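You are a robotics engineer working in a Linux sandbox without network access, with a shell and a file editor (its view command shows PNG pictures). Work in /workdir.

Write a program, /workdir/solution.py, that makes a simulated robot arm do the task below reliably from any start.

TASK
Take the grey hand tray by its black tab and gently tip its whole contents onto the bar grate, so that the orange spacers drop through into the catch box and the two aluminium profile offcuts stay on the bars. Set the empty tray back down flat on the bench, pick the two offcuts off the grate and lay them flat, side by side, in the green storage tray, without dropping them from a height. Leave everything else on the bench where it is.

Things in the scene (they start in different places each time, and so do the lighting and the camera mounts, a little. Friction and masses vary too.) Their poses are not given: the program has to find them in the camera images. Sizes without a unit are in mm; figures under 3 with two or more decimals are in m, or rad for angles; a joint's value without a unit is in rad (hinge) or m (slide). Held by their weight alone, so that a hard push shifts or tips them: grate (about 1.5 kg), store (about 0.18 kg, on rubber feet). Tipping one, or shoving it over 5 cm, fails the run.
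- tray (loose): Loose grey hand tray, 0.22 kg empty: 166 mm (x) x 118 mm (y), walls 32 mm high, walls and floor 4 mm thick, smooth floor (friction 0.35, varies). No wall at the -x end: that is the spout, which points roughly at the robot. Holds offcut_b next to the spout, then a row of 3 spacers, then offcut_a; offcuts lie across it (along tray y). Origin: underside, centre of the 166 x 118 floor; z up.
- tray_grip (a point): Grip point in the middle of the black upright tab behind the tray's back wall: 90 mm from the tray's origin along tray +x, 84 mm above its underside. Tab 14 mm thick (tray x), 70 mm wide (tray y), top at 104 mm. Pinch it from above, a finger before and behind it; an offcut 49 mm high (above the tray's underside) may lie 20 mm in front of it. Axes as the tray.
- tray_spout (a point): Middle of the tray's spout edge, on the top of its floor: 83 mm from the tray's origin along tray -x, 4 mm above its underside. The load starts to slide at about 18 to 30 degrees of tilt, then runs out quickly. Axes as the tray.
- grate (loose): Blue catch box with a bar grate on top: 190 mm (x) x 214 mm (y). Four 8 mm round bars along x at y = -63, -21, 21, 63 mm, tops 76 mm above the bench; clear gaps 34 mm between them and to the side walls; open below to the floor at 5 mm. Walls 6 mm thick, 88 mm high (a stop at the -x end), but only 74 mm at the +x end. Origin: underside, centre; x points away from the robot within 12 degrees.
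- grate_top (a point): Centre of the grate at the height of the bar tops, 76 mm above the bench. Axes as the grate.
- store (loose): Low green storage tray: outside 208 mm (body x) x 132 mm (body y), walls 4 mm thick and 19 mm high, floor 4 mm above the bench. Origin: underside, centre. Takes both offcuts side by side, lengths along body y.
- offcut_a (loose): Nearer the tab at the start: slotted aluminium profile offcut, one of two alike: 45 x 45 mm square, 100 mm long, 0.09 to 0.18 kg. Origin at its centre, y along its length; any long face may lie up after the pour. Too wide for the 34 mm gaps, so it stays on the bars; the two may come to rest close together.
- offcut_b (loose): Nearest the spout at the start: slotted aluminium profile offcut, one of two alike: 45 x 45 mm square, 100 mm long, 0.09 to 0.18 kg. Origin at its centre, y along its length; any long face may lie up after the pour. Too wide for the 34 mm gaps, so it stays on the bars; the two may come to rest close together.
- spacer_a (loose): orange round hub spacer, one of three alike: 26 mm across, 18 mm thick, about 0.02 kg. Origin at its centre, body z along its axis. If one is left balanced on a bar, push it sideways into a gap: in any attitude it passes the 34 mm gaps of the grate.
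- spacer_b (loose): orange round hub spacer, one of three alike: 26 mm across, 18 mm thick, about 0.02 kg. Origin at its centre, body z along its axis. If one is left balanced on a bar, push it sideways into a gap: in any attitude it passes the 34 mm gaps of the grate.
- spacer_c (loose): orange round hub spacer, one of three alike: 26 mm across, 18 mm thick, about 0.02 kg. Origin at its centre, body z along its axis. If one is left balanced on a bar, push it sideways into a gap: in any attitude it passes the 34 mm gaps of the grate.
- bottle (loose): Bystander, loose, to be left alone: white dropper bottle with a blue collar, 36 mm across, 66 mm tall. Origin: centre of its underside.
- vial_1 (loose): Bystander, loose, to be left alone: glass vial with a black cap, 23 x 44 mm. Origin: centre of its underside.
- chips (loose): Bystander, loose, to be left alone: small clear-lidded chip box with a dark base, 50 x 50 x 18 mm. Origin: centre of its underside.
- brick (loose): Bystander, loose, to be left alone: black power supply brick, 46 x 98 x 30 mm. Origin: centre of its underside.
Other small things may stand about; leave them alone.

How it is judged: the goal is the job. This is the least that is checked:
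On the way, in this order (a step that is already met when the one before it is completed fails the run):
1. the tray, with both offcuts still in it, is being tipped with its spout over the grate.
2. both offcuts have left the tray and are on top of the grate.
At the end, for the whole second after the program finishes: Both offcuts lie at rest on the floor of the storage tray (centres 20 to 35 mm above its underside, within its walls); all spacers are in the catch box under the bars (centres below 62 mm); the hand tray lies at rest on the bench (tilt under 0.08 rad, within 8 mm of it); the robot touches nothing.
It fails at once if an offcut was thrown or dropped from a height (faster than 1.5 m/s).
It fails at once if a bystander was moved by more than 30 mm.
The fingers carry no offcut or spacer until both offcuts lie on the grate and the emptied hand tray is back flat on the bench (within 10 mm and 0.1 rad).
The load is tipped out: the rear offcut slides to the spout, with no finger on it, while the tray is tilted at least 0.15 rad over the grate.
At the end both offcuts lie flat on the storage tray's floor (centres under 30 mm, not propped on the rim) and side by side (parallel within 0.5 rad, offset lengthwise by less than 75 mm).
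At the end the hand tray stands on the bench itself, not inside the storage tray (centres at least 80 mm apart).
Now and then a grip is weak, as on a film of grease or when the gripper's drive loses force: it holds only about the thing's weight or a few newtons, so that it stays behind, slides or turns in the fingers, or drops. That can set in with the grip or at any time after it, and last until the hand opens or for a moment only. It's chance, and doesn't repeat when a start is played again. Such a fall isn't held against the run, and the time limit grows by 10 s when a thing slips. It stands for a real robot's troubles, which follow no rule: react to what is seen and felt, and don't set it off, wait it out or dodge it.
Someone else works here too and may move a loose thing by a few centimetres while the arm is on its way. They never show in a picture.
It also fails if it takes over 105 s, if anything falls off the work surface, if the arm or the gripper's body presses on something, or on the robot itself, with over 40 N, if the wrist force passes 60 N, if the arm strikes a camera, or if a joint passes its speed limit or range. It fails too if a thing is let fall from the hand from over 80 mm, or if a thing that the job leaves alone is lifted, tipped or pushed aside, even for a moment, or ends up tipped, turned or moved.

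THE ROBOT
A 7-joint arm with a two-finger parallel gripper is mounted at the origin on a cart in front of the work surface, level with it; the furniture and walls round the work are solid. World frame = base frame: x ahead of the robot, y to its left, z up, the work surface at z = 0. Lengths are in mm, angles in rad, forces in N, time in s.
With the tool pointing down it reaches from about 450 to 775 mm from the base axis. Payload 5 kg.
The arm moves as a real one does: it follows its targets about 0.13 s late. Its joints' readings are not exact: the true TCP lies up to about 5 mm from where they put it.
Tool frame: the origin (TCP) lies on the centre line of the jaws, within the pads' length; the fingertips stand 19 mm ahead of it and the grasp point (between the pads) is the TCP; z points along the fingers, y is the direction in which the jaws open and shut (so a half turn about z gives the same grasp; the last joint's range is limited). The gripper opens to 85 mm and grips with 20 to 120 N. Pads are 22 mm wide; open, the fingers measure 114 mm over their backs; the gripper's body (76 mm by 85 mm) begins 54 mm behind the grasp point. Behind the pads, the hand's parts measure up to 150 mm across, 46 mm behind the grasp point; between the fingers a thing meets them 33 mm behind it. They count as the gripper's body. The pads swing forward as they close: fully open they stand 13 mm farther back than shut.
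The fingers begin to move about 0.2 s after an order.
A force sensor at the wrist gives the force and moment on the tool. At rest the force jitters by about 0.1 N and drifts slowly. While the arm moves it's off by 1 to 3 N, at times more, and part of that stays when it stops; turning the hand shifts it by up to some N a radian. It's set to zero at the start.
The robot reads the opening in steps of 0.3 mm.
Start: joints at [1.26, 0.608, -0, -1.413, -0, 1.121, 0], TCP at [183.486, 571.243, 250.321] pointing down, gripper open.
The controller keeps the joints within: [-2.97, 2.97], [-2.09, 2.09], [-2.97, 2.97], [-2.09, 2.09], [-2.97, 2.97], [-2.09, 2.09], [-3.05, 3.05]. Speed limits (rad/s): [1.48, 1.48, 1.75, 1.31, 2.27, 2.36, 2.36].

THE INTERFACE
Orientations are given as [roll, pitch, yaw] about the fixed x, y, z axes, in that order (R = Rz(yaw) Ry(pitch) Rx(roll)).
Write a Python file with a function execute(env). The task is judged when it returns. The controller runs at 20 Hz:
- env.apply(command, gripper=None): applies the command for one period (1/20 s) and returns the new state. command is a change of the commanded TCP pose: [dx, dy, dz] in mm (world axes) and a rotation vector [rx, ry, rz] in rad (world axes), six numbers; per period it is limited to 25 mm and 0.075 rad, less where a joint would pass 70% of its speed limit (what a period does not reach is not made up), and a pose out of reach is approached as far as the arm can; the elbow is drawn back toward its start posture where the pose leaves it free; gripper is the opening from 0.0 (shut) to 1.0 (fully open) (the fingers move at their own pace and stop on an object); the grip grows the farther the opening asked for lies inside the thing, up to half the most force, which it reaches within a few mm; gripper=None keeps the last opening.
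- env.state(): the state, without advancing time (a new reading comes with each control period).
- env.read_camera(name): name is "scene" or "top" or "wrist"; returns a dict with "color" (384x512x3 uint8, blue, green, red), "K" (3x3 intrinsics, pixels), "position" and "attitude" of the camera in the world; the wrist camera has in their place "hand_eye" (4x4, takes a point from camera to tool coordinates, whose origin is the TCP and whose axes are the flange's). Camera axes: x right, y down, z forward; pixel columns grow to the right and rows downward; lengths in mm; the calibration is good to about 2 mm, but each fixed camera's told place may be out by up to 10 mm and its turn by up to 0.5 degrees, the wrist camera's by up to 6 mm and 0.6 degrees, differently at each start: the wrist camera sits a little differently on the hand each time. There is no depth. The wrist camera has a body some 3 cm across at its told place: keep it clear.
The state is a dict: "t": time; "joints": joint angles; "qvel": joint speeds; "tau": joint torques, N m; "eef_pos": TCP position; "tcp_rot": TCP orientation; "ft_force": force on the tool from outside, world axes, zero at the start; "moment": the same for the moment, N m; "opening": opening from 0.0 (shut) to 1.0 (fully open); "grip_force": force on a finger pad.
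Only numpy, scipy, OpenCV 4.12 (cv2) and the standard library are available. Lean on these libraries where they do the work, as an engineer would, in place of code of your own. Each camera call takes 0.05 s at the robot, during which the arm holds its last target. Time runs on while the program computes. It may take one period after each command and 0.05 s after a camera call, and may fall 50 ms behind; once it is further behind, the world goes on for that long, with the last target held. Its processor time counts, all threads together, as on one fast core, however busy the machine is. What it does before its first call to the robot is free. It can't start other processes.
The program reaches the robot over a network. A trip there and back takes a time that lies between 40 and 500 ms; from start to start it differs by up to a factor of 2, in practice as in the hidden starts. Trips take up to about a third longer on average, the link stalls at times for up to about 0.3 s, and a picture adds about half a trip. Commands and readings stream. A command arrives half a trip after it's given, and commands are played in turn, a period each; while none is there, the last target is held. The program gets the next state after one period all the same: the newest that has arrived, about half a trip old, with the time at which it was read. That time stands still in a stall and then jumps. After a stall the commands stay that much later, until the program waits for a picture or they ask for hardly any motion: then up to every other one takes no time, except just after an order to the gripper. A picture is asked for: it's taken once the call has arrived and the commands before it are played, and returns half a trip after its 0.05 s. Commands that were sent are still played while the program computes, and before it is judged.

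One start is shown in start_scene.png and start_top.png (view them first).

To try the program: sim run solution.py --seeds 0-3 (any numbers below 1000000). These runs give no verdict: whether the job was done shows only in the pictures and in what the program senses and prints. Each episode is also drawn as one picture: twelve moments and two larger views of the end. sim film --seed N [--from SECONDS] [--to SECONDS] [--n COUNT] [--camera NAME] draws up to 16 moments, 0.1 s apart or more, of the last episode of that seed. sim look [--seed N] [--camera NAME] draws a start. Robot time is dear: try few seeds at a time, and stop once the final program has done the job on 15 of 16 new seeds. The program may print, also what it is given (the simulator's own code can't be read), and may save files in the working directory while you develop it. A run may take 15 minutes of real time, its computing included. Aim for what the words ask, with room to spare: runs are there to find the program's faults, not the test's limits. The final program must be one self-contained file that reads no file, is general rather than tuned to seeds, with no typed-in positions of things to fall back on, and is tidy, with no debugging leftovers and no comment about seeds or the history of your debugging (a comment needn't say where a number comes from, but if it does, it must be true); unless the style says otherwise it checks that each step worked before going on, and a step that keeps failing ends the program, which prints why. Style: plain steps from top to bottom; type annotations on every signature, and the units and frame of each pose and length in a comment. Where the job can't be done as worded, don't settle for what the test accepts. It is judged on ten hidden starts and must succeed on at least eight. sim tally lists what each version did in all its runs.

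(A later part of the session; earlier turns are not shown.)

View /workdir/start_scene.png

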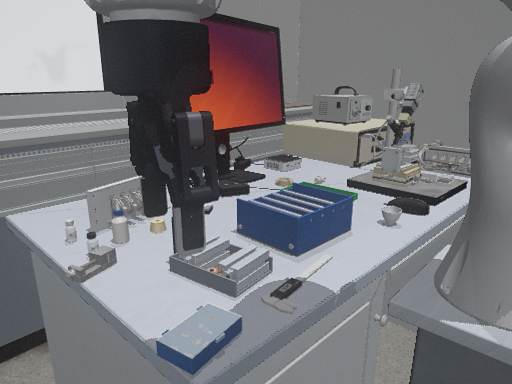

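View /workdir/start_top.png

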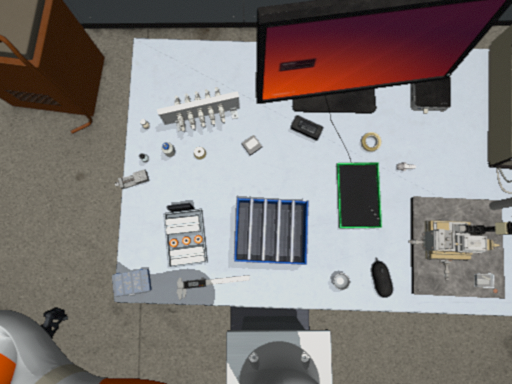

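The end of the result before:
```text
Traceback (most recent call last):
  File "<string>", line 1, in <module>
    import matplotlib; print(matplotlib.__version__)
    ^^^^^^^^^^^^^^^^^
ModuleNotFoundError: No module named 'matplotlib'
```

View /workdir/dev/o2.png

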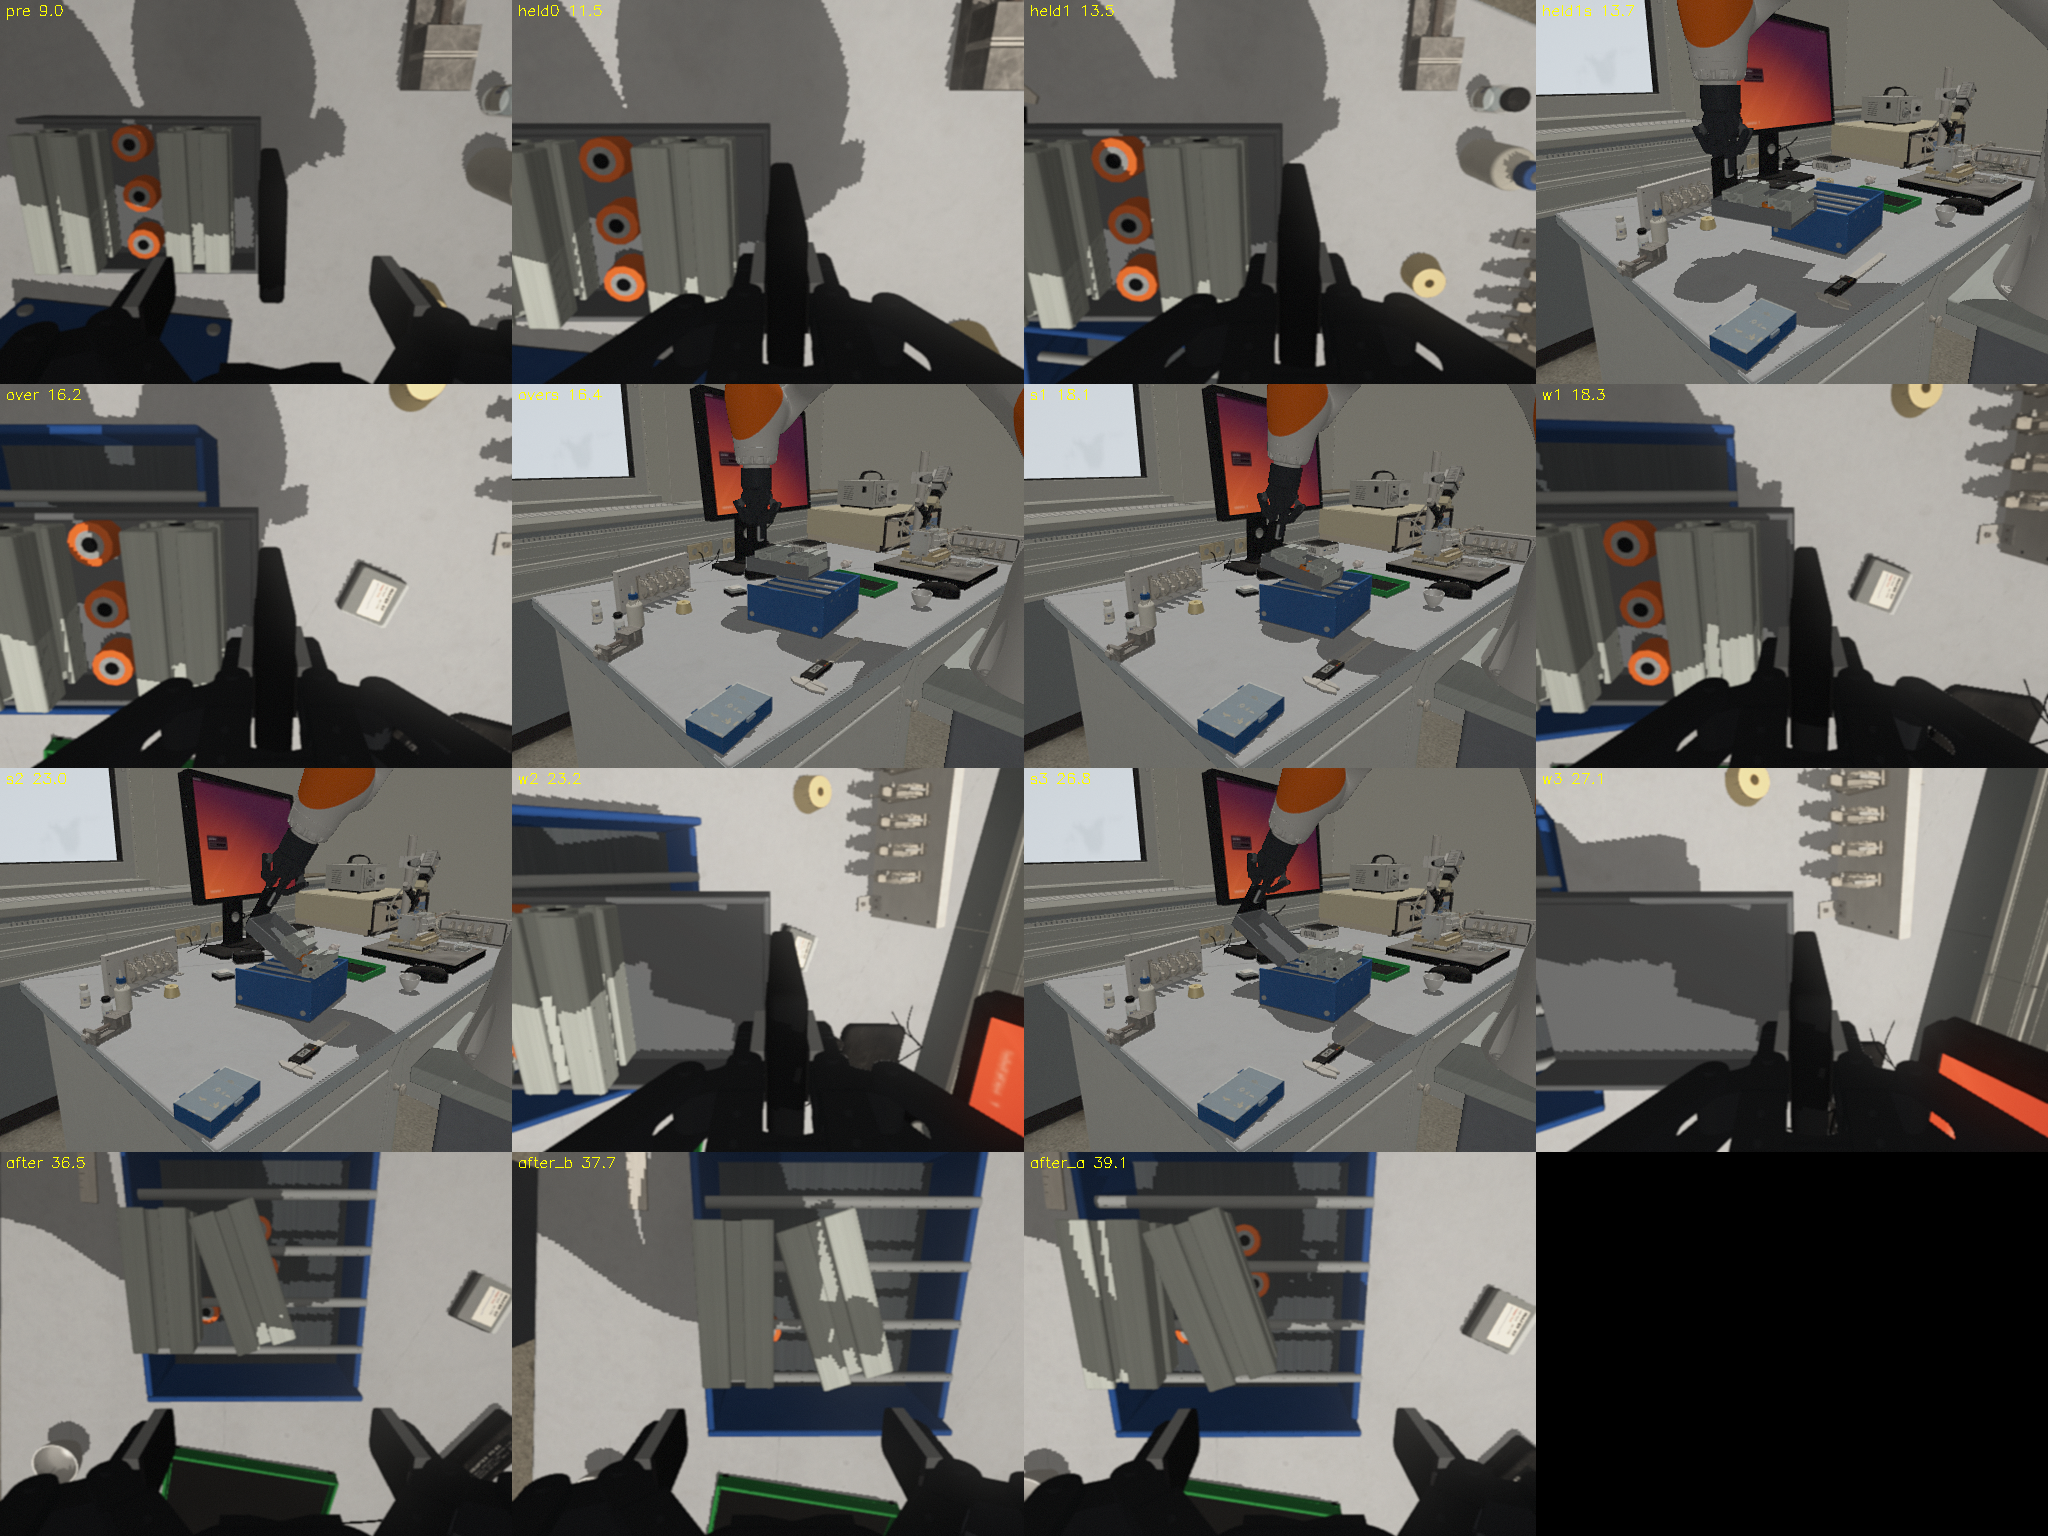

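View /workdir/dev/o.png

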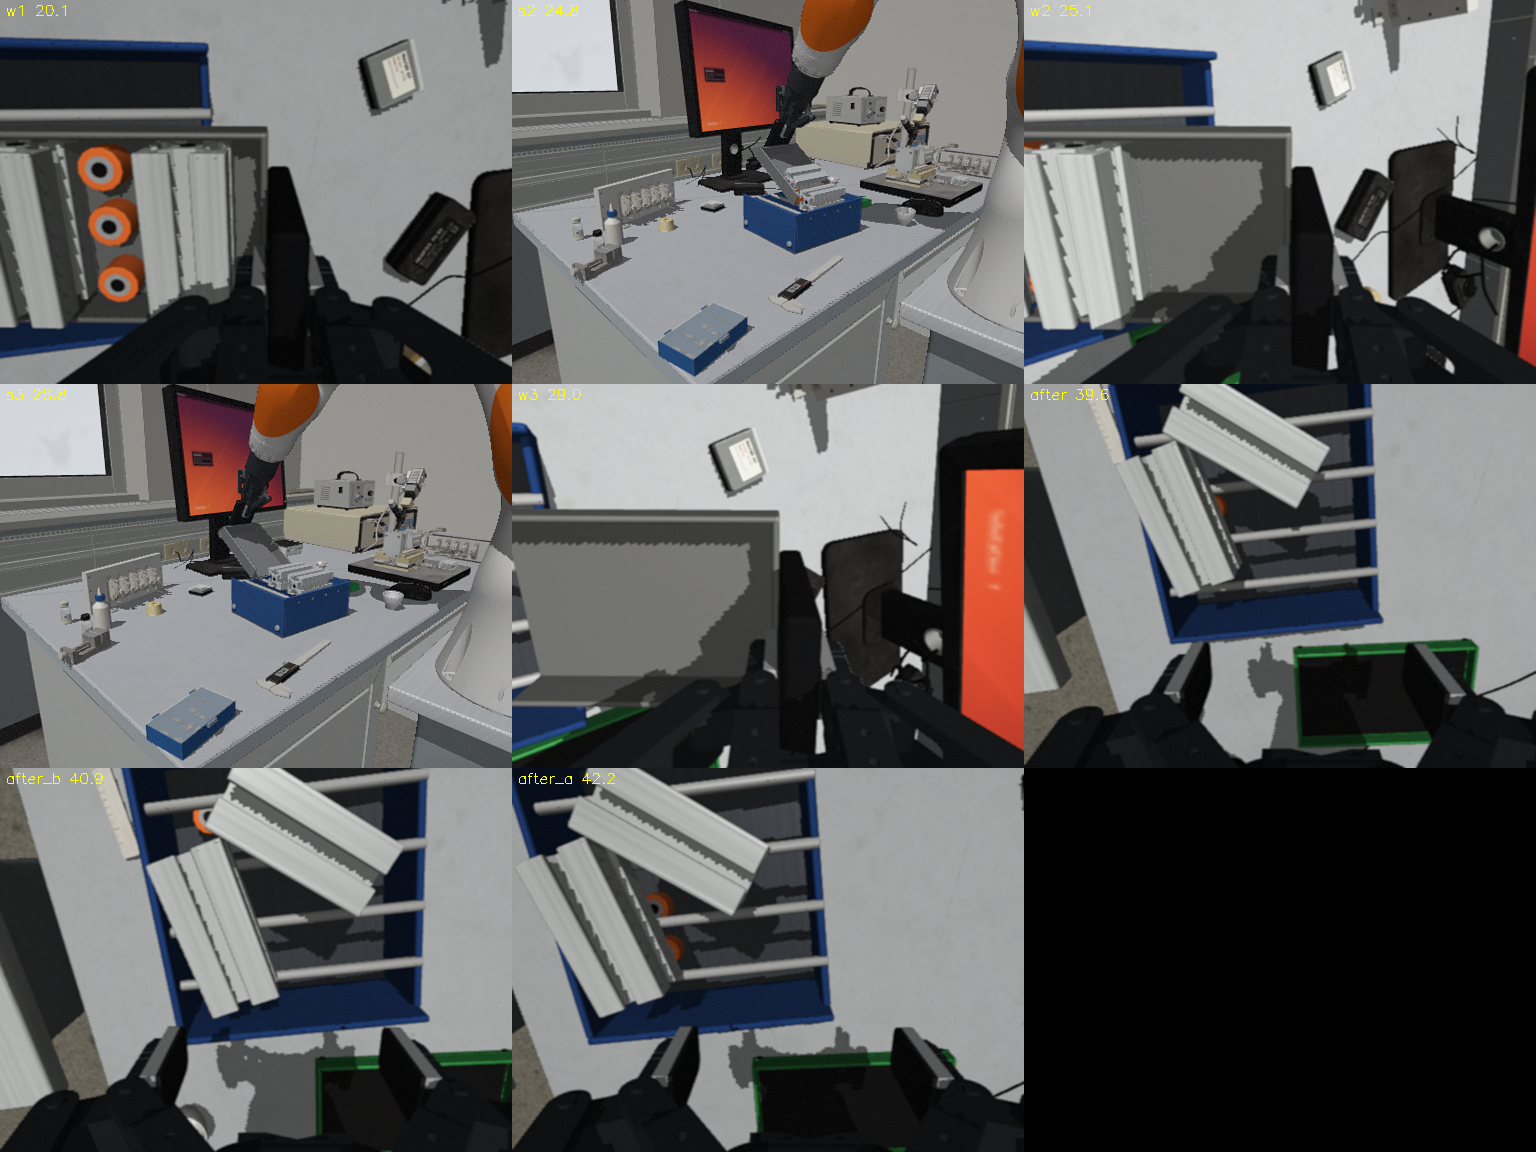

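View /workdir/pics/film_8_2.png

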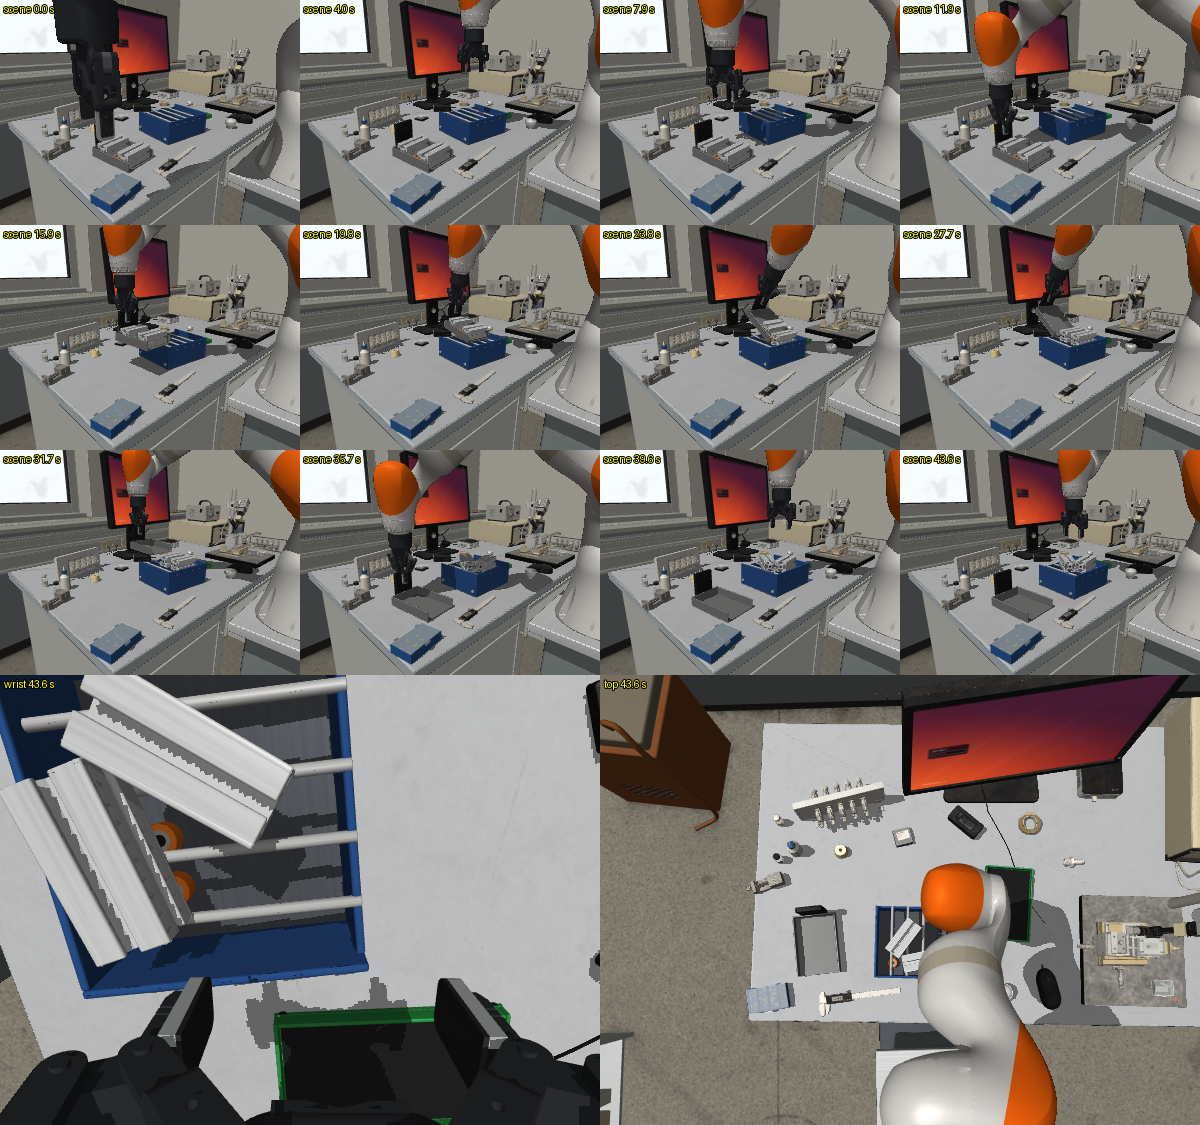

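```bash
cd /workdir; cat > dev/lg.py <<'E'
import pickle,sys,numpy as np
from scipy.spatial.transform import Rotation as Rot
np.set_printoptions(suppress=True,linewidth=200)
d=pickle.load(open(sys.argv[1],'rb')); t0,t1,k=map(float,sys.argv[2:5])
lim=np.array([1.48,1.48,1.75,1.31,2.27,2.36,2.36])
if t0<0:
  for p in d['pics']: print(p['tag'],round(p['st']['t'],2),(p['st']['eef_pos']-p['cmd']).round(2))
  for s in d['log']:
    u=abs(s['qvel'])/lim
    if u.max()>.62: print(round(s['t'],2),u.argmax()+1,u.max().round(2),end=' | ')
for i,s in enumerate(d['log']):
    if t0<=s['t']<=t1 and i%k==0:
        R=Rot.from_euler('xyz',s['tcp_rot']); 
        print('%.2f'%s['t'],s['eef_pos'].round(1),'tilt %.3f'%np.arccos(-R.as_matrix()[2,2]),'F',s['ft_force'].round(2),'Mtool',R.inv().apply(s['moment']).round(3),'op %.1f %.0f'%(s['opening']*85,s['grip_force']))
E
python3 dev/lg.py data/e2_389927.pkl -1 -1 1; python3 dev/lg.py data/e2_400149.pkl -1 -1 1; echo;  python3 dev/lg.py data/e2_400149.pkl 9.5 36 4;
```

```bash
cd /workdir; sim film --seed 2 --from 22 --to 30 --n 16 --camera scene
```

```text
top 0.24 [ 0.  0. -0.]
grate_0 3.6 [ 0.01 -0.   -0.  ]
grate_90 6.3 [ 0.01 -0.    0.  ]
tray 8.27 [ 0.01 -0.    0.  ]
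pre 9.58 [-0.01 -0.01 -0.  ]
held0 12.17 [0.13 0.04 0.1 ]
held0s 12.38 [0.14 0.02 0.1 ]
held1 14.25 [-0.04 -0.04 -0.17]
held1s 14.48 [-0.04 -0.05 -0.17]
over 17.77 [-0.04 -0.   -0.15]
overs 18.0 [-0.05 -0.01 -0.16]
s1 19.83 [-0.11 -0.01 -0.17]
w1 20.08 [-0.12 -0.01 -0.17]
s2 24.84 [4.05 0.4  1.68]
w2 25.06 [4.04 0.4  1.67]
s3 28.77 [3.02 0.28 0.82]
w3 29.01 [3.01 0.28 0.82]
after 39.59 [2.98 0.32 1.33]
after_b 40.88 [2.99 0.31 1.33]
after_a 42.24 [2.97 0.31 1.32]
30.57 4 0.65 | 30.61 4 0.68 | 30.63 4 0.68 | 30.63 4 0.68 | 30.63 4 0.68 | 30.63 4 0.68 | 30.63 4 0.68 | top 0.15 [0. 0. 0.]
grate_0 3.32 [-0.01  0.01  0.  ]
grate_90 6.01 [0.   0.01 0.  ]
tray 7.73 [-0. -0. -0.]
pre 9.03 [-0.01 -0.01  0.01]
held0 11.5 [0.16 0.09 0.13]
held0s 11.72 [0.18 0.07 0.14]
held1 13.54 [-0.04 -0.03 -0.2 ]
held1s 13.74 [-0.04 -0.03 -0.19]
over 16.22 [-0.05  0.   -0.19]
overs 16.44 [-0.05  0.   -0.19]
s1 18.1 [-0.13 -0.02 -0.2 ]
w1 18.31 [-0.13 -0.03 -0.2 ]
s2 23.04 [ 0.02 -0.   -0.04]
w2 23.24 [ 0.03 -0.   -0.03]
s3 26.77 [-0.11 -0.01 -0.15]
w3 27.11 [-0.11 -0.   -0.14]
after 36.53 [-0.64 -0.11  1.57]
after_b 37.74 [-0.64 -0.13  1.57]
after_a 39.09 [-0.65 -0.13  1.57]
28.66 4 0.64 | 28.71 4 0.67 | 28.76 4 0.69 | 28.81 4 0.69 | 28.86 4 0.69 | 28.9 4 0.69 | 28.96 4 0.66 | 
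9.53 [549.3 306.9 124.8] tilt 0.000 F [-0.08  0.88  0.35] Mtool [-0.009  0.002  0.004] op 85.1 0
9.72 [549.2 306.9 103.1] tilt 0.000 F [ 0.68  0.14 -0.25] Mtool [-0.012  0.008  0.007] op 85.1 0
9.93 [549.1 306.8  87.3] tilt 0.000 F [ 0.13  0.62 -0.92] Mtool [-0.007 -0.009  0.006] op 85.1 0
10.12 [549.2 306.8  84.3] tilt 0.000 F [0.58 0.61 0.31] Mtool [-0.004  0.013  0.006] op 85.1 0
10.32 [549.2 306.9  84.1] tilt 0.000 F [0.83 0.43 0.08] Mtool [-0.024 -0.006  0.003] op 83.7 0
10.52 [549.2 306.9  84.1] tilt 0.000 F [0.72 0.39 0.3 ] Mtool [-0.005  0.007  0.02 ] op 56.5 0
10.72 [549.2 306.9  84.1] tilt 0.000 F [0.6  0.44 0.1 ] Mtool [-0.021  0.004  0.018] op 25.4 0
10.92 [549.3 306.9  84.3] tilt 0.001 F [1.31 0.72 2.56] Mtool [-0.321  0.066 -0.007] op 13.3 60
11.12 [549.3 306.9  84.3] tilt 0.001 F [1.42 0.79 2.68] Mtool [-0.319  0.052 -0.002] op 13.3 60
11.78 [549.4 306.9  84.3] tilt 0.001 F [1.55 0.56 2.53] Mtool [-0.346 -0.004 -0.068] op 13.3 60
11.97 [549.1 306.8  84.7] tilt 0.000 F [ 1.05  0.2  -6.  ] Mtool [-0.531  0.005  0.004] op 13.3 58
12.18 [549.1 306.8  94.4] tilt 0.000 F [ 0.13  0.95 -6.46] Mtool [-0.473  0.009  0.019] op 13.3 58
12.38 [549.1 306.8 116.1] tilt 0.000 F [ 0.14  0.25 -6.31] Mtool [-0.471  0.004 -0.012] op 13.3 58
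12.57 [549.2 306.9 144.7] tilt 0.000 F [ 0.54  1.02 -4.84] Mtool [-0.456 -0.004  0.006] op 13.3 59
12.77 [549.3 306.9 169.9] tilt 0.000 F [-0.23  0.13 -4.26] Mtool [-0.438  0.012  0.004] op 13.3 59
12.97 [549.3 306.9 186.1] tilt 0.000 F [ 0.87  0.47 -4.12] Mtool [-0.455  0.006  0.008] op 13.3 59
13.17 [549.2 306.8 188.8] tilt 0.000 F [ 0.26  0.77 -5.13] Mtool [-0.455  0.013 -0.007] op 13.3 58
13.80 [549.1 306.8 188.9] tilt 0.000 F [ 0.43  0.74 -5.29] Mtool [-0.46 -0.01  0.  ] op 13.3 58
14.00 [549.3 306.3 188.9] tilt 0.000 F [ 0.35  1.19 -5.28] Mtool [-0.457  0.068  0.043] op 13.3 59
14.19 [551.5 299.1 188.9] tilt 0.000 F [ 1.11  1.23 -4.5 ] Mtool [-0.465  0.072  0.042] op 13.3 58
14.40 [557.5 279.8 188.9] tilt 0.000 F [ 0.17  1.67 -4.78] Mtool [-0.473  0.065  0.026] op 13.3 59
14.59 [565.7 253.  188.9] tilt 0.000 F [ 0.19  1.74 -5.88] Mtool [-0.461  0.05   0.015] op 13.3 58
14.80 [576.3 218.6 188.9] tilt 0.000 F [ 0.79  0.94 -5.38] Mtool [-0.462  0.05   0.011] op 13.3 58
14.99 [586.9 183.8 188.9] tilt 0.000 F [ 0.46  0.17 -4.76] Mtool [-0.461 -0.024 -0.006] op 13.3 59
15.20 [598.  147.7 188.9] tilt 0.000 F [ 0.25 -0.24 -6.59] Mtool [-0.459 -0.042  0.015] op 13.3 59
15.38 [606.2 120.5 188.9] tilt 0.000 F [ 1.34 -0.83 -5.87] Mtool [-0.467 -0.043  0.008] op 13.3 59
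15.53 [612.2 101.  188.9] tilt 0.000 F [ 0.33  0.38 -5.49] Mtool [-0.465 -0.082  0.009] op 13.3 59
15.80 [617.4  83.8 188.9] tilt 0.000 F [ 0.47  0.38 -5.92] Mtool [-0.465 -0.021  0.009] op 13.3 58
16.49 [618.2  80.9 188.9] tilt 0.000 F [-0.24  0.44 -5.08] Mtool [-0.454 -0.026 -0.019] op 13.3 58
16.69 [618.1  80.9 189. ] tilt 0.001 F [ 0.24  0.38 -5.07] Mtool [-0.466  0.018  0.015] op 13.3 58
16.89 [616.6  80.6 189.9] tilt 0.020 F [ 0.79  0.48 -5.37] Mtool [-0.4   -0.015 -0.001] op 13.3 59
17.09 [613.1  79.9 191.8] tilt 0.059 F [ 0.52  0.62 -5.69] Mtool [-0.316  0.009  0.008] op 13.3 58
17.29 [608.3  79.  194.1] tilt 0.109 F [ 0.6   0.04 -5.48] Mtool [-0.191 -0.005 -0.004] op 13.3 58
17.49 [603.1  78.  196.1] tilt 0.158 F [ 0.5   0.23 -5.36] Mtool [-0.059 -0.003  0.009] op 13.3 59
17.69 [599.5  77.3 197.3] tilt 0.190 F [ 0.05  0.89 -5.76] Mtool [0.051 0.001 0.017] op 13.3 59
17.89 [598.5  77.1 197.6] tilt 0.199 F [ 0.33  1.03 -4.89] Mtool [0.048 0.015 0.009] op 13.3 59
18.52 [598.4  77.1 197.6] tilt 0.200 F [ 0.37  0.79 -5.01] Mtool [0.052 0.009 0.006] op 13.3 59
18.72 [598.2  77.1 197.9] tilt 0.202 F [ 0.57  0.41 -5.21] Mtool [ 0.046 -0.024 -0.003] op 13.3 59
18.92 [597.5  76.9 198.8] tilt 0.208 F [ 0.46  0.12 -5.18] Mtool [0.062 0.006 0.012] op 13.3 59
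19.12 [596.3  76.7 200.2] tilt 0.217 F [ 0.13  0.27 -5.66] Mtool [0.094 0.005 0.012] op 13.3 59
19.31 [594.8  76.4 202.2] tilt 0.230 F [ 0.91  0.39 -5.54] Mtool [ 0.121 -0.009 -0.001] op 13.3 59
19.50 [592.8  76.1 204.7] tilt 0.247 F [ 0.18  0.46 -4.95] Mtool [ 0.15  -0.013 -0.002] op 13.3 59
19.71 [590.2  75.5 207.8] tilt 0.268 F [-0.08 -0.02 -5.26] Mtool [ 0.214 -0.008 -0.003] op 13.3 59
19.92 [587.1  75.  211.3] tilt 0.292 F [ 0.41  0.41 -4.99] Mtool [0.256 0.001 0.006] op 13.3 59
20.11 [583.9  74.4 214.7] tilt 0.317 F [ 0.33  0.83 -5.63] Mtool [0.286 0.008 0.013] op 13.3 59
20.32 [580.1  73.6 218.6] tilt 0.345 F [ 0.6   0.51 -4.58] Mtool [ 0.382 -0.029 -0.006] op 13.3 59
20.51 [576.5  73.  222.2] tilt 0.372 F [ 0.81  0.67 -3.89] Mtool [0.396 0.017 0.007] op 13.3 59
20.72 [572.5  72.2 226. ] tilt 0.402 F [ 1.28  0.4  -2.96] Mtool [ 0.161 -0.01  -0.001] op 13.3 59
20.92 [568.5  71.4 229.5] tilt 0.430 F [ 0.84  0.37 -3.78] Mtool [ 0.208 -0.003  0.003] op 13.3 59
21.09 [565.1  70.8 232.3] tilt 0.453 F [ 1.59  0.28 -3.44] Mtool [ 0.215 -0.005  0.005] op 13.3 59
21.32 [560.9  70.  235.5] tilt 0.481 F [ 1.17  0.58 -3.22] Mtool [ 0.221 -0.008  0.   ] op 13.3 59
21.52 [557.5  69.4 238. ] tilt 0.503 F [ 1.47  1.01 -3.64] Mtool [0.218 0.011 0.015] op 13.3 59
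21.72 [554.6  68.8 240.1] tilt 0.522 F [ 1.59  0.71 -3.28] Mtool [ 0.219 -0.01  -0.011] op 13.3 59
21.92 [552.1  68.3 241.8] tilt 0.537 F [ 1.29  0.7  -3.41] Mtool [ 0.218 -0.004 -0.013] op 13.3 59
22.12 [550.3  68.  243.1] tilt 0.549 F [ 2.12  1.04 -3.75] Mtool [ 0.21  -0.003  0.013] op 13.3 59
22.31 [549.1  67.8 243.8] tilt 0.556 F [ 2.12  0.67 -3.71] Mtool [ 0.218 -0.     0.019] op 13.3 59
22.52 [548.6  67.7 244.1] tilt 0.560 F [ 1.92  0.68 -3.38] Mtool [0.2   0.004 0.017] op 13.3 59
22.71 [548.5  67.6 244.1] tilt 0.560 F [ 1.97  0.88 -3.47] Mtool [ 0.213 -0.027 -0.003] op 13.3 59
23.34 [548.5  67.7 244.1] tilt 0.560 F [ 1.78  0.81 -3.33] Mtool [ 0.218 -0.042 -0.009] op 13.3 59
23.53 [548.7  67.7 244.1] tilt 0.560 F [ 1.08  0.79 -3.61] Mtool [ 0.465 -0.007  0.006] op 13.3 59
23.72 [550.3  68.  244. ] tilt 0.560 F [ 0.18  0.35 -3.46] Mtool [ 0.708 -0.004  0.002] op 13.3 59
23.92 [554.3  68.8 244. ] tilt 0.560 F [ 0.1   0.24 -3.6 ] Mtool [ 0.705  0.003 -0.017] op 13.3 59
24.13 [561.1  70.  244. ] tilt 0.560 F [-0.31  0.68 -3.07] Mtool [ 0.681  0.015 -0.001] op 13.3 59
24.34 [569.5  71.6 244. ] tilt 0.560 F [ 0.39 -0.34 -2.75] Mtool [ 0.714  0.007 -0.01 ] op 13.3 59
24.54 [579.1  73.5 244.1] tilt 0.560 F [ 1.06  0.21 -3.02] Mtool [ 0.703  0.004 -0.004] op 13.3 59
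24.74 [588.9  75.3 244.1] tilt 0.560 F [ 0.29  0.66 -2.53] Mtool [0.775 0.007 0.002] op 13.3 62
24.94 [600.   77.4 244.1] tilt 0.560 F [ 0.23  0.82 -2.71] Mtool [ 0.773  0.002 -0.002] op 13.3 62
25.14 [611.2  79.5 244.1] tilt 0.560 F [ 0.5   0.51 -1.49] Mtool [0.783 0.015 0.005] op 13.3 62
25.34 [622.   81.6 244. ] tilt 0.560 F [-0.23  0.48 -1.99] Mtool [0.782 0.011 0.011] op 13.3 62
25.54 [632.1  83.5 244. ] tilt 0.560 F [ 0.02  0.15 -2.67] Mtool [ 0.788  0.003 -0.003] op 13.3 62
25.74 [640.8  85.1 244.1] tilt 0.560 F [ 0.18 -0.03 -2.06] Mtool [ 0.781  0.002 -0.012] op 13.3 62
25.93 [647.5  86.4 244. ] tilt 0.560 F [ 0.31  0.7  -1.66] Mtool [0.771 0.009 0.003] op 13.3 62
26.14 [652.8  87.4 244. ] tilt 0.560 F [-0.33  0.05 -2.32] Mtool [ 0.791  0.001 -0.012] op 13.3 62
26.34 [655.7  88.  244. ] tilt 0.560 F [ 0.47  0.71 -2.1 ] Mtool [ 0.783  0.006 -0.006] op 13.3 62
26.53 [656.4  88.  244. ] tilt 0.560 F [-0.19  0.07 -2.25] Mtool [ 0.794 -0.003 -0.006] op 13.3 62
27.31 [656.5  88.1 244.1] tilt 0.559 F [-0.2   0.08 -2.42] Mtool [ 0.815 -0.009  0.002] op 13.3 62
27.50 [658.7  88.5 247.9] tilt 0.559 F [-0.6   0.19 -2.41] Mtool [ 0.819  0.    -0.015] op 13.3 62
27.70 [664.8  89.7 258.3] tilt 0.559 F [ 0.33  0.37 -1.88] Mtool [ 0.802 -0.005 -0.   ] op 13.3 62
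27.91 [672.1  91.  270.9] tilt 0.560 F [-0.03  0.5  -2.  ] Mtool [ 0.766  0.014 -0.009] op 13.3 62
28.11 [675.8  91.7 277.2] tilt 0.559 F [ 0.29  0.5  -1.38] Mtool [0.769 0.003 0.002] op 13.3 62
28.31 [678.3  92.2 272.9] tilt 0.524 F [-0.72  0.32 -1.51] Mtool [0.745 0.004 0.006] op 13.3 62
28.51 [685.   93.5 258.8] tilt 0.424 F [ 1.09  0.65 -0.93] Mtool [0.566 0.006 0.001] op 13.3 62
28.71 [693.3  95.1 240.6] tilt 0.295 F [-0.43 -0.   -1.65] Mtool [0.38  0.011 0.003] op 13.3 62
28.90 [702.   96.7 221.4] tilt 0.159 F [ 0.84  0.41 -1.84] Mtool [0.138 0.002 0.013] op 13.3 62
29.10 [708.7  98.  206.1] tilt 0.051 F [ 1.5   0.87 -3.4 ] Mtool [-0.06  -0.003  0.009] op 13.3 62
29.31 [710.3  99.1 200.7] tilt 0.014 F [ 0.53 -0.25 -2.04] Mtool [-0.116 -0.054 -0.001] op 13.3 62
29.51 [703.  108.5 200.5] tilt 0.011 F [ 0.99 -0.07 -2.63] Mtool [-0.127 -0.055  0.006] op 13.3 62
29.71 [686.1 130.4 200.6] tilt 0.011 F [ 1.9  -0.26 -1.94] Mtool [-0.121 -0.047 -0.008] op 13.3 62
29.91 [661.6 162.1 200.6] tilt 0.011 F [ 0.77 -0.48 -2.24] Mtool [-0.103 -0.027  0.01 ] op 13.3 62
30.11 [632.8 199.2 200.6] tilt 0.011 F [ 0.37  0.6  -1.85] Mtool [-0.114 -0.004 -0.008] op 13.3 62
30.31 [603.5 236.7 200.6] tilt 0.011 F [ 0.53  0.85 -2.24] Mtool [-0.082  0.032 -0.001] op 13.3 62
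30.51 [577.7 269.6 200.6] tilt 0.011 F [ 0.23  0.64 -2.38] Mtool [-0.076  0.047  0.004] op 13.3 62
30.71 [559.  293.5 200.6] tilt 0.011 F [-0.72  1.29 -1.73] Mtool [-0.061  0.068  0.016] op 13.3 62
30.90 [550.  304.8 200.6] tilt 0.011 F [-0.1   0.93 -2.12] Mtool [-0.056  0.046  0.016] op 13.3 62
31.11 [548.6 306.7 197.9] tilt 0.011 F [ 0.55  0.86 -1.9 ] Mtool [-0.081  0.006  0.005] op 13.3 62
31.31 [548.6 306.7 187. ] tilt 0.011 F [ 0.35  0.68 -1.85] Mtool [-0.089  0.012  0.004] op 13.3 62
31.51 [548.6 306.7 168.5] tilt 0.011 F [ 0.12  0.91 -1.67] Mtool [-0.091  0.     0.007] op 13.3 62
31.70 [548.6 306.7 146.8] tilt 0.011 F [-0.28  0.24 -1.66] Mtool [-0.083  0.018  0.008] op 13.3 62
31.91 [548.5 306.7 122.7] tilt 0.011 F [ 0.83  0.76 -2.5 ] Mtool [-0.081  0.     0.012] op 13.3 62
32.11 [548.5 306.7 103.2] tilt 0.011 F [ 0.4   0.59 -2.98] Mtool [-0.095 -0.008  0.   ] op 13.3 62
32.30 [548.5 306.7  91.1] tilt 0.011 F [ 0.37  0.61 -2.36] Mtool [-0.087  0.019  0.01 ] op 13.3 62
32.48 [548.5 306.7  87. ] tilt 0.011 F [ 0.12  0.85 -2.12] Mtool [-0.08   0.017  0.01 ] op 13.3 62
32.71 [548.5 306.7  86.6] tilt 0.011 F [-0.03  0.75 -1.79] Mtool [-0.088  0.005  0.005] op 13.3 62
32.91 [548.5 306.7  86.6] tilt 0.011 F [ 0.1   0.68 -1.8 ] Mtool [-0.087  0.01   0.01 ] op 13.3 62
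33.11 [548.5 306.7  86.7] tilt 0.011 F [0.06 0.61 0.45] Mtool [ 0.005 -0.     0.009] op 23.9 0
33.30 [548.5 306.7  86.7] tilt 0.011 F [0.08 0.74 0.41] Mtool [ 0.008  0.01  -0.008] op 52.3 0
33.51 [548.5 306.7  86.7] tilt 0.011 F [0.07 0.65 0.31] Mtool [0.011 0.003 0.003] op 81.3 0
33.71 [548.5 306.7  86.7] tilt 0.011 F [-0.05  0.72  0.23] Mtool [ 0.008  0.01  -0.002] op 85.1 0
33.91 [548.5 306.7  86.8] tilt 0.011 F [-0.14  0.43  0.1 ] Mtool [ 0.003  0.005 -0.003] op 85.1 0
34.11 [548.4 306.7  97.6] tilt 0.011 F [-0.19  0.59 -1.77] Mtool [0.01  0.007 0.013] op 85.1 0
34.31 [548.6 306.7 130.3] tilt 0.011 F [-0.41  0.16 -0.57] Mtool [ 0.016 -0.001  0.003] op 85.1 0
34.51 [548.7 306.8 170.3] tilt 0.011 F [1.05 1.16 0.53] Mtool [ 0.007 -0.003  0.007] op 85.1 0
34.71 [548.7 306.8 196.6] tilt 0.012 F [ 0.24 -0.16  0.88] Mtool [ 0.008 -0.014  0.023] op 85.1 0
34.91 [547.6 300.9 202. ] tilt 0.011 F [0.96 1.69 0.21] Mtool [-0.028  0.053  0.004] op 85.1 0
35.10 [543.2 273.  205.1] tilt 0.011 F [1.32 1.7  0.52] Mtool [-0.021  0.059  0.005] op 85.1 0
35.30 [535.2 221.7 210.3] tilt 0.011 F [ 1.04  1.26 -0.18] Mtool [-0.006  0.028  0.024] op 85.1 0
35.51 [524.7 154.8 217. ] tilt 0.011 F [ 1.39 -0.63  1.  ] Mtool [0.001 0.008 0.006] op 85.1 0
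35.71 [514.3  91.  223.4] tilt 0.011 F [ 0.59 -1.18  1.11] Mtool [ 0.011 -0.025 -0.004] op 85.1 0
35.90 [506.1  42.  228.3] tilt 0.011 F [-0.07  0.07  1.12] Mtool [ 0.03  -0.062  0.012] op 85.1 0
```

```text
picture: /workdir/pics/part_0_2.png
```

View /workdir/pics/part_0_2.png

```bash
cd /workdir; python3 dev/lg.py data/e2_389927.pkl 21 29 3; python3 -c "
import pickle,numpy as np,cv2
ims=[]
for f,(x,y) in (('400149',(220,130)),('389927',(220,120))):
  d=pickle.load(open('data/e2_%s.pkl'%f,'rb'))
  print(np.min([s['joints'] for s in d['log']],0),np.max([s['joints'] for s in d['log']],0))
  ims.append(np.hstack([cv2.resize(p['color'][y:y+120,x:x+140],None,fx=4,fy=4,interpolation=cv2.INTER_CUBIC) for p in d['pics'] if p['tag'] in ('s1','s2','s3')]))
cv2.imwrite('dev/o.png',np.vstack(ims))
"
```

View /workdir/dev/o.png

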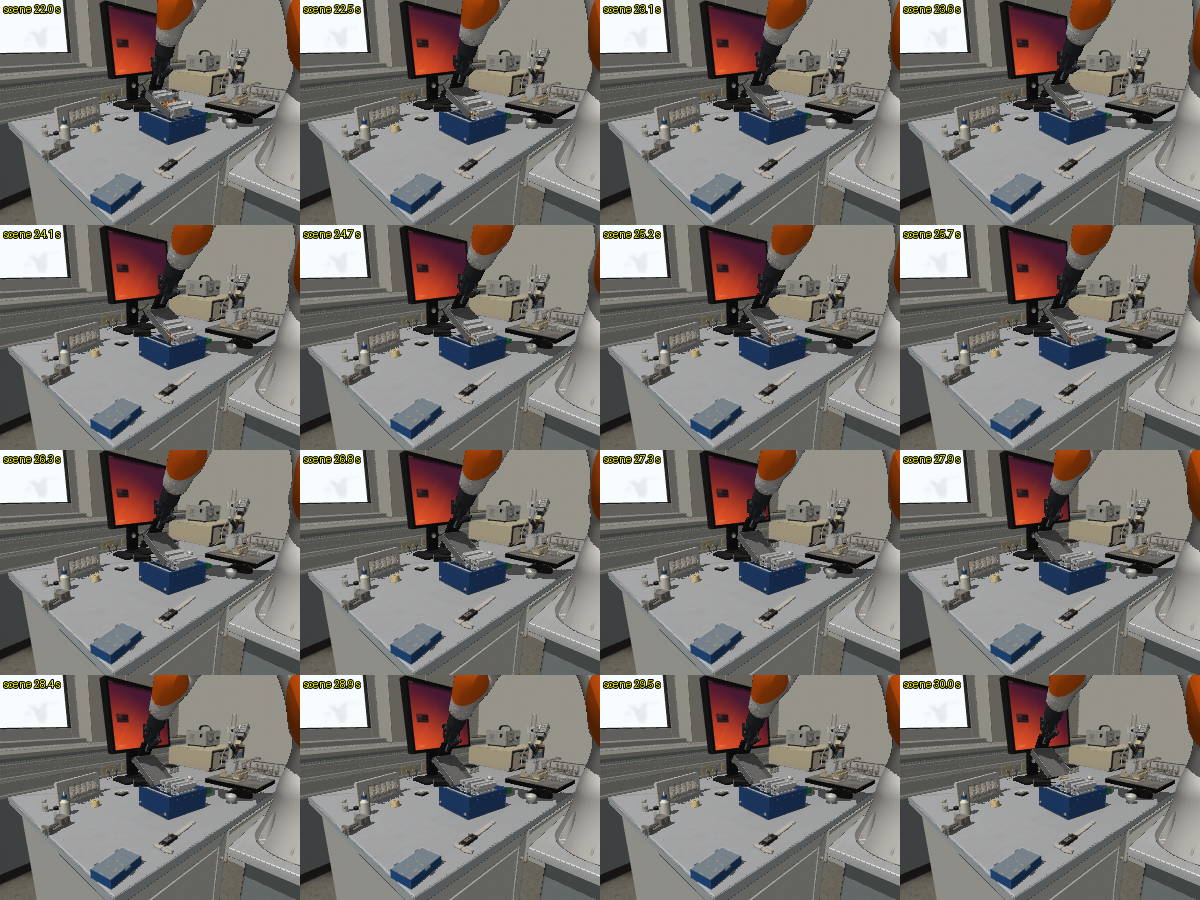

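```text
21.02 [580.8   4.  199.6] tilt 0.225 F [ 0.41  0.74 -4.49] Mtool [ 0.181 -0.002 -0.006] op 13.3 59
21.18 [579.3   4.3 201.5] tilt 0.238 F [-0.4  -0.12 -4.67] Mtool [0.196 0.001 0.   ] op 13.3 59
21.32 [577.7   4.6 203.4] tilt 0.251 F [ 0.25  0.24 -4.62] Mtool [ 0.239  0.006 -0.005] op 13.3 59
21.48 [575.7   4.9 205.8] tilt 0.267 F [-0.   -0.29 -4.48] Mtool [0.251 0.001 0.004] op 13.3 59
21.63 [573.5   5.2 208.3] tilt 0.284 F [-0.18 -0.34 -4.54] Mtool [0.293 0.009 0.006] op 13.3 59
21.77 [571.4   5.6 210.6] tilt 0.301 F [ 0.08 -0.42 -4.6 ] Mtool [0.328 0.001 0.006] op 13.3 59
21.93 [568.5   6.  213.6] tilt 0.323 F [ 0.4  -0.8  -4.49] Mtool [0.351 0.002 0.002] op 13.3 59
22.07 [565.9   6.5 216.3] tilt 0.342 F [ 1.06 -0.45 -3.91] Mtool [0.388 0.001 0.02 ] op 13.3 59
22.23 [563.1   6.9 219.1] tilt 0.363 F [ 0.56 -0.18 -3.98] Mtool [0.389 0.007 0.002] op 13.3 59
22.38 [560.1   7.4 221.8] tilt 0.384 F [ 0.58 -0.77 -3.42] Mtool [0.431 0.004 0.021] op 13.3 59
22.53 [557.1   7.9 224.7] tilt 0.407 F [ 1.48 -0.69 -3.86] Mtool [0.119 0.008 0.006] op 13.3 59
22.67 [554.4   8.4 227. ] tilt 0.425 F [ 1.27 -0.46 -3.84] Mtool [ 0.143 -0.002 -0.011] op 13.3 59
22.83 [551.2   8.9 229.7] tilt 0.447 F [ 0.63 -0.15 -3.95] Mtool [ 0.175  0.017 -0.005] op 13.3 59
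22.98 [548.4   9.3 231.9] tilt 0.466 F [ 1.27 -0.36 -3.84] Mtool [ 0.176  0.006 -0.005] op 13.3 59
23.12 [545.9   9.8 233.9] tilt 0.483 F [ 1.1  -0.74 -3.15] Mtool [ 0.179 -0.001 -0.001] op 13.3 59
23.28 [543.2  10.2 235.8] tilt 0.500 F [ 1.19 -0.2  -3.39] Mtool [0.208 0.021 0.007] op 13.3 59
23.43 [541.   10.6 237.4] tilt 0.514 F [ 1.45 -0.66 -3.34] Mtool [0.223 0.016 0.009] op 13.3 59
23.56 [539.1  10.9 238.7] tilt 0.526 F [ 1.94 -0.51 -3.41] Mtool [ 0.246 -0.005 -0.008] op 13.3 59
23.73 [537.2  11.2 240. ] tilt 0.538 F [ 1.47 -0.69 -3.51] Mtool [0.26  0.018 0.025] op 13.3 59
23.88 [535.9  11.5 241. ] tilt 0.547 F [ 1.41 -0.75 -3.26] Mtool [ 0.332 -0.005 -0.008] op 13.3 59
24.02 [536.6  11.8 242.4] tilt 0.553 F [ 0.11  0.07 -3.51] Mtool [0.68  0.008 0.013] op 13.3 59
24.18 [537.3  12.1 243.4] tilt 0.557 F [ 0.84  0.1  -3.26] Mtool [ 0.696  0.005 -0.002] op 13.3 59
24.31 [537.6  12.2 243.9] tilt 0.559 F [ 0.47 -0.41 -3.65] Mtool [0.697 0.005 0.021] op 13.3 59
24.48 [537.7  12.2 244. ] tilt 0.559 F [ 0.55 -0.43 -3.4 ] Mtool [0.704 0.003 0.006] op 13.3 59
25.06 [537.7  12.2 244. ] tilt 0.559 F [ 0.62 -0.49 -3.4 ] Mtool [ 0.688 -0.011 -0.002] op 13.3 59
25.29 [537.7  12.2 244. ] tilt 0.559 F [ 0.6  -0.38 -3.68] Mtool [0.693 0.014 0.027] op 13.3 59
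25.43 [537.7  12.1 243.8] tilt 0.559 F [ 0.79 -0.31 -3.12] Mtool [0.516 0.019 0.019] op 13.3 59
25.58 [538.2  11.8 243.1] tilt 0.557 F [ 0.25 -0.35 -3.22] Mtool [0.715 0.014 0.013] op 13.3 59
25.74 [540.9  11.4 243.1] tilt 0.557 F [ 0.22 -0.12 -3.11] Mtool [0.702 0.002 0.012] op 13.3 59
25.89 [544.8  10.7 243.1] tilt 0.557 F [ 0.49 -0.27 -3.53] Mtool [0.698 0.01  0.005] op 13.3 59
26.04 [549.7   9.9 243.1] tilt 0.557 F [-0.09 -0.09 -3.53] Mtool [0.685 0.003 0.018] op 13.3 59
26.17 [554.7   9.1 243.1] tilt 0.557 F [ 0.17 -0.62 -3.65] Mtool [ 0.673 -0.004  0.011] op 13.3 59
26.32 [561.4   8.  243.1] tilt 0.557 F [-0.59 -0.39 -3.62] Mtool [0.709 0.001 0.009] op 13.3 59
26.37 [563.8   7.6 243.1] tilt 0.557 F [-0.24 -0.19 -3.3 ] Mtool [ 0.726 -0.001  0.007] op 13.3 59
26.63 [575.8   5.6 243.2] tilt 0.557 F [ 0.06 -0.53 -2.11] Mtool [0.744 0.022 0.016] op 13.3 63
26.79 [581.4   4.8 243.1] tilt 0.557 F [-0.33 -0.33 -1.46] Mtool [0.779 0.006 0.013] op 13.3 63
26.94 [589.5   3.4 243.2] tilt 0.557 F [-0.5  -0.01 -2.75] Mtool [0.759 0.007 0.005] op 13.3 63
27.09 [597.9   2.  243.1] tilt 0.557 F [-0.36  0.05 -2.57] Mtool [0.798 0.001 0.016] op 13.3 63
27.24 [606.2   0.7 243.1] tilt 0.557 F [-0.04 -0.23 -3.11] Mtool [0.785 0.009 0.015] op 13.3 63
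27.39 [614.2  -0.6 243.1] tilt 0.557 F [-0.3  -0.14 -2.26] Mtool [0.781 0.008 0.009] op 13.3 63
27.54 [621.5  -1.8 243.1] tilt 0.557 F [-0.08 -0.18 -2.05] Mtool [0.776 0.012 0.013] op 13.3 63
27.68 [627.8  -2.9 243.1] tilt 0.557 F [ 0.33  0.18 -2.17] Mtool [ 0.776  0.003 -0.01 ] op 13.3 63
27.82 [633.2  -3.8 243.1] tilt 0.557 F [-0.51 -0.53 -2.34] Mtool [ 0.774 -0.002  0.005] op 13.3 63
27.99 [638.5  -4.6 243.1] tilt 0.557 F [ 0.35  0.12 -2.19] Mtool [0.779 0.005 0.008] op 13.3 63
28.13 [641.8  -5.1 243.1] tilt 0.557 F [ 0.09 -0.27 -1.92] Mtool [0.775 0.002 0.005] op 13.3 63
28.29 [644.2  -5.6 243.1] tilt 0.557 F [-0.18 -0.52 -1.94] Mtool [0.782 0.004 0.011] op 13.3 63
[ 0.02636056  0.27313029 -0.36266748 -2.06125033 -0.06096601  0.23501761
 -1.77190373] [ 1.26000656  0.9254307   0.08926305 -0.98040901  0.13575908  1.22253637
  0.03307756]
[-0.02206845  0.2529039  -0.43136228 -2.09246368 -0.26473418  0.24856012
 -1.50596797] [ 1.26000561  0.89141703  0.1084056  -1.05013916  0.1606603   1.1985178
  0.13492258]
```

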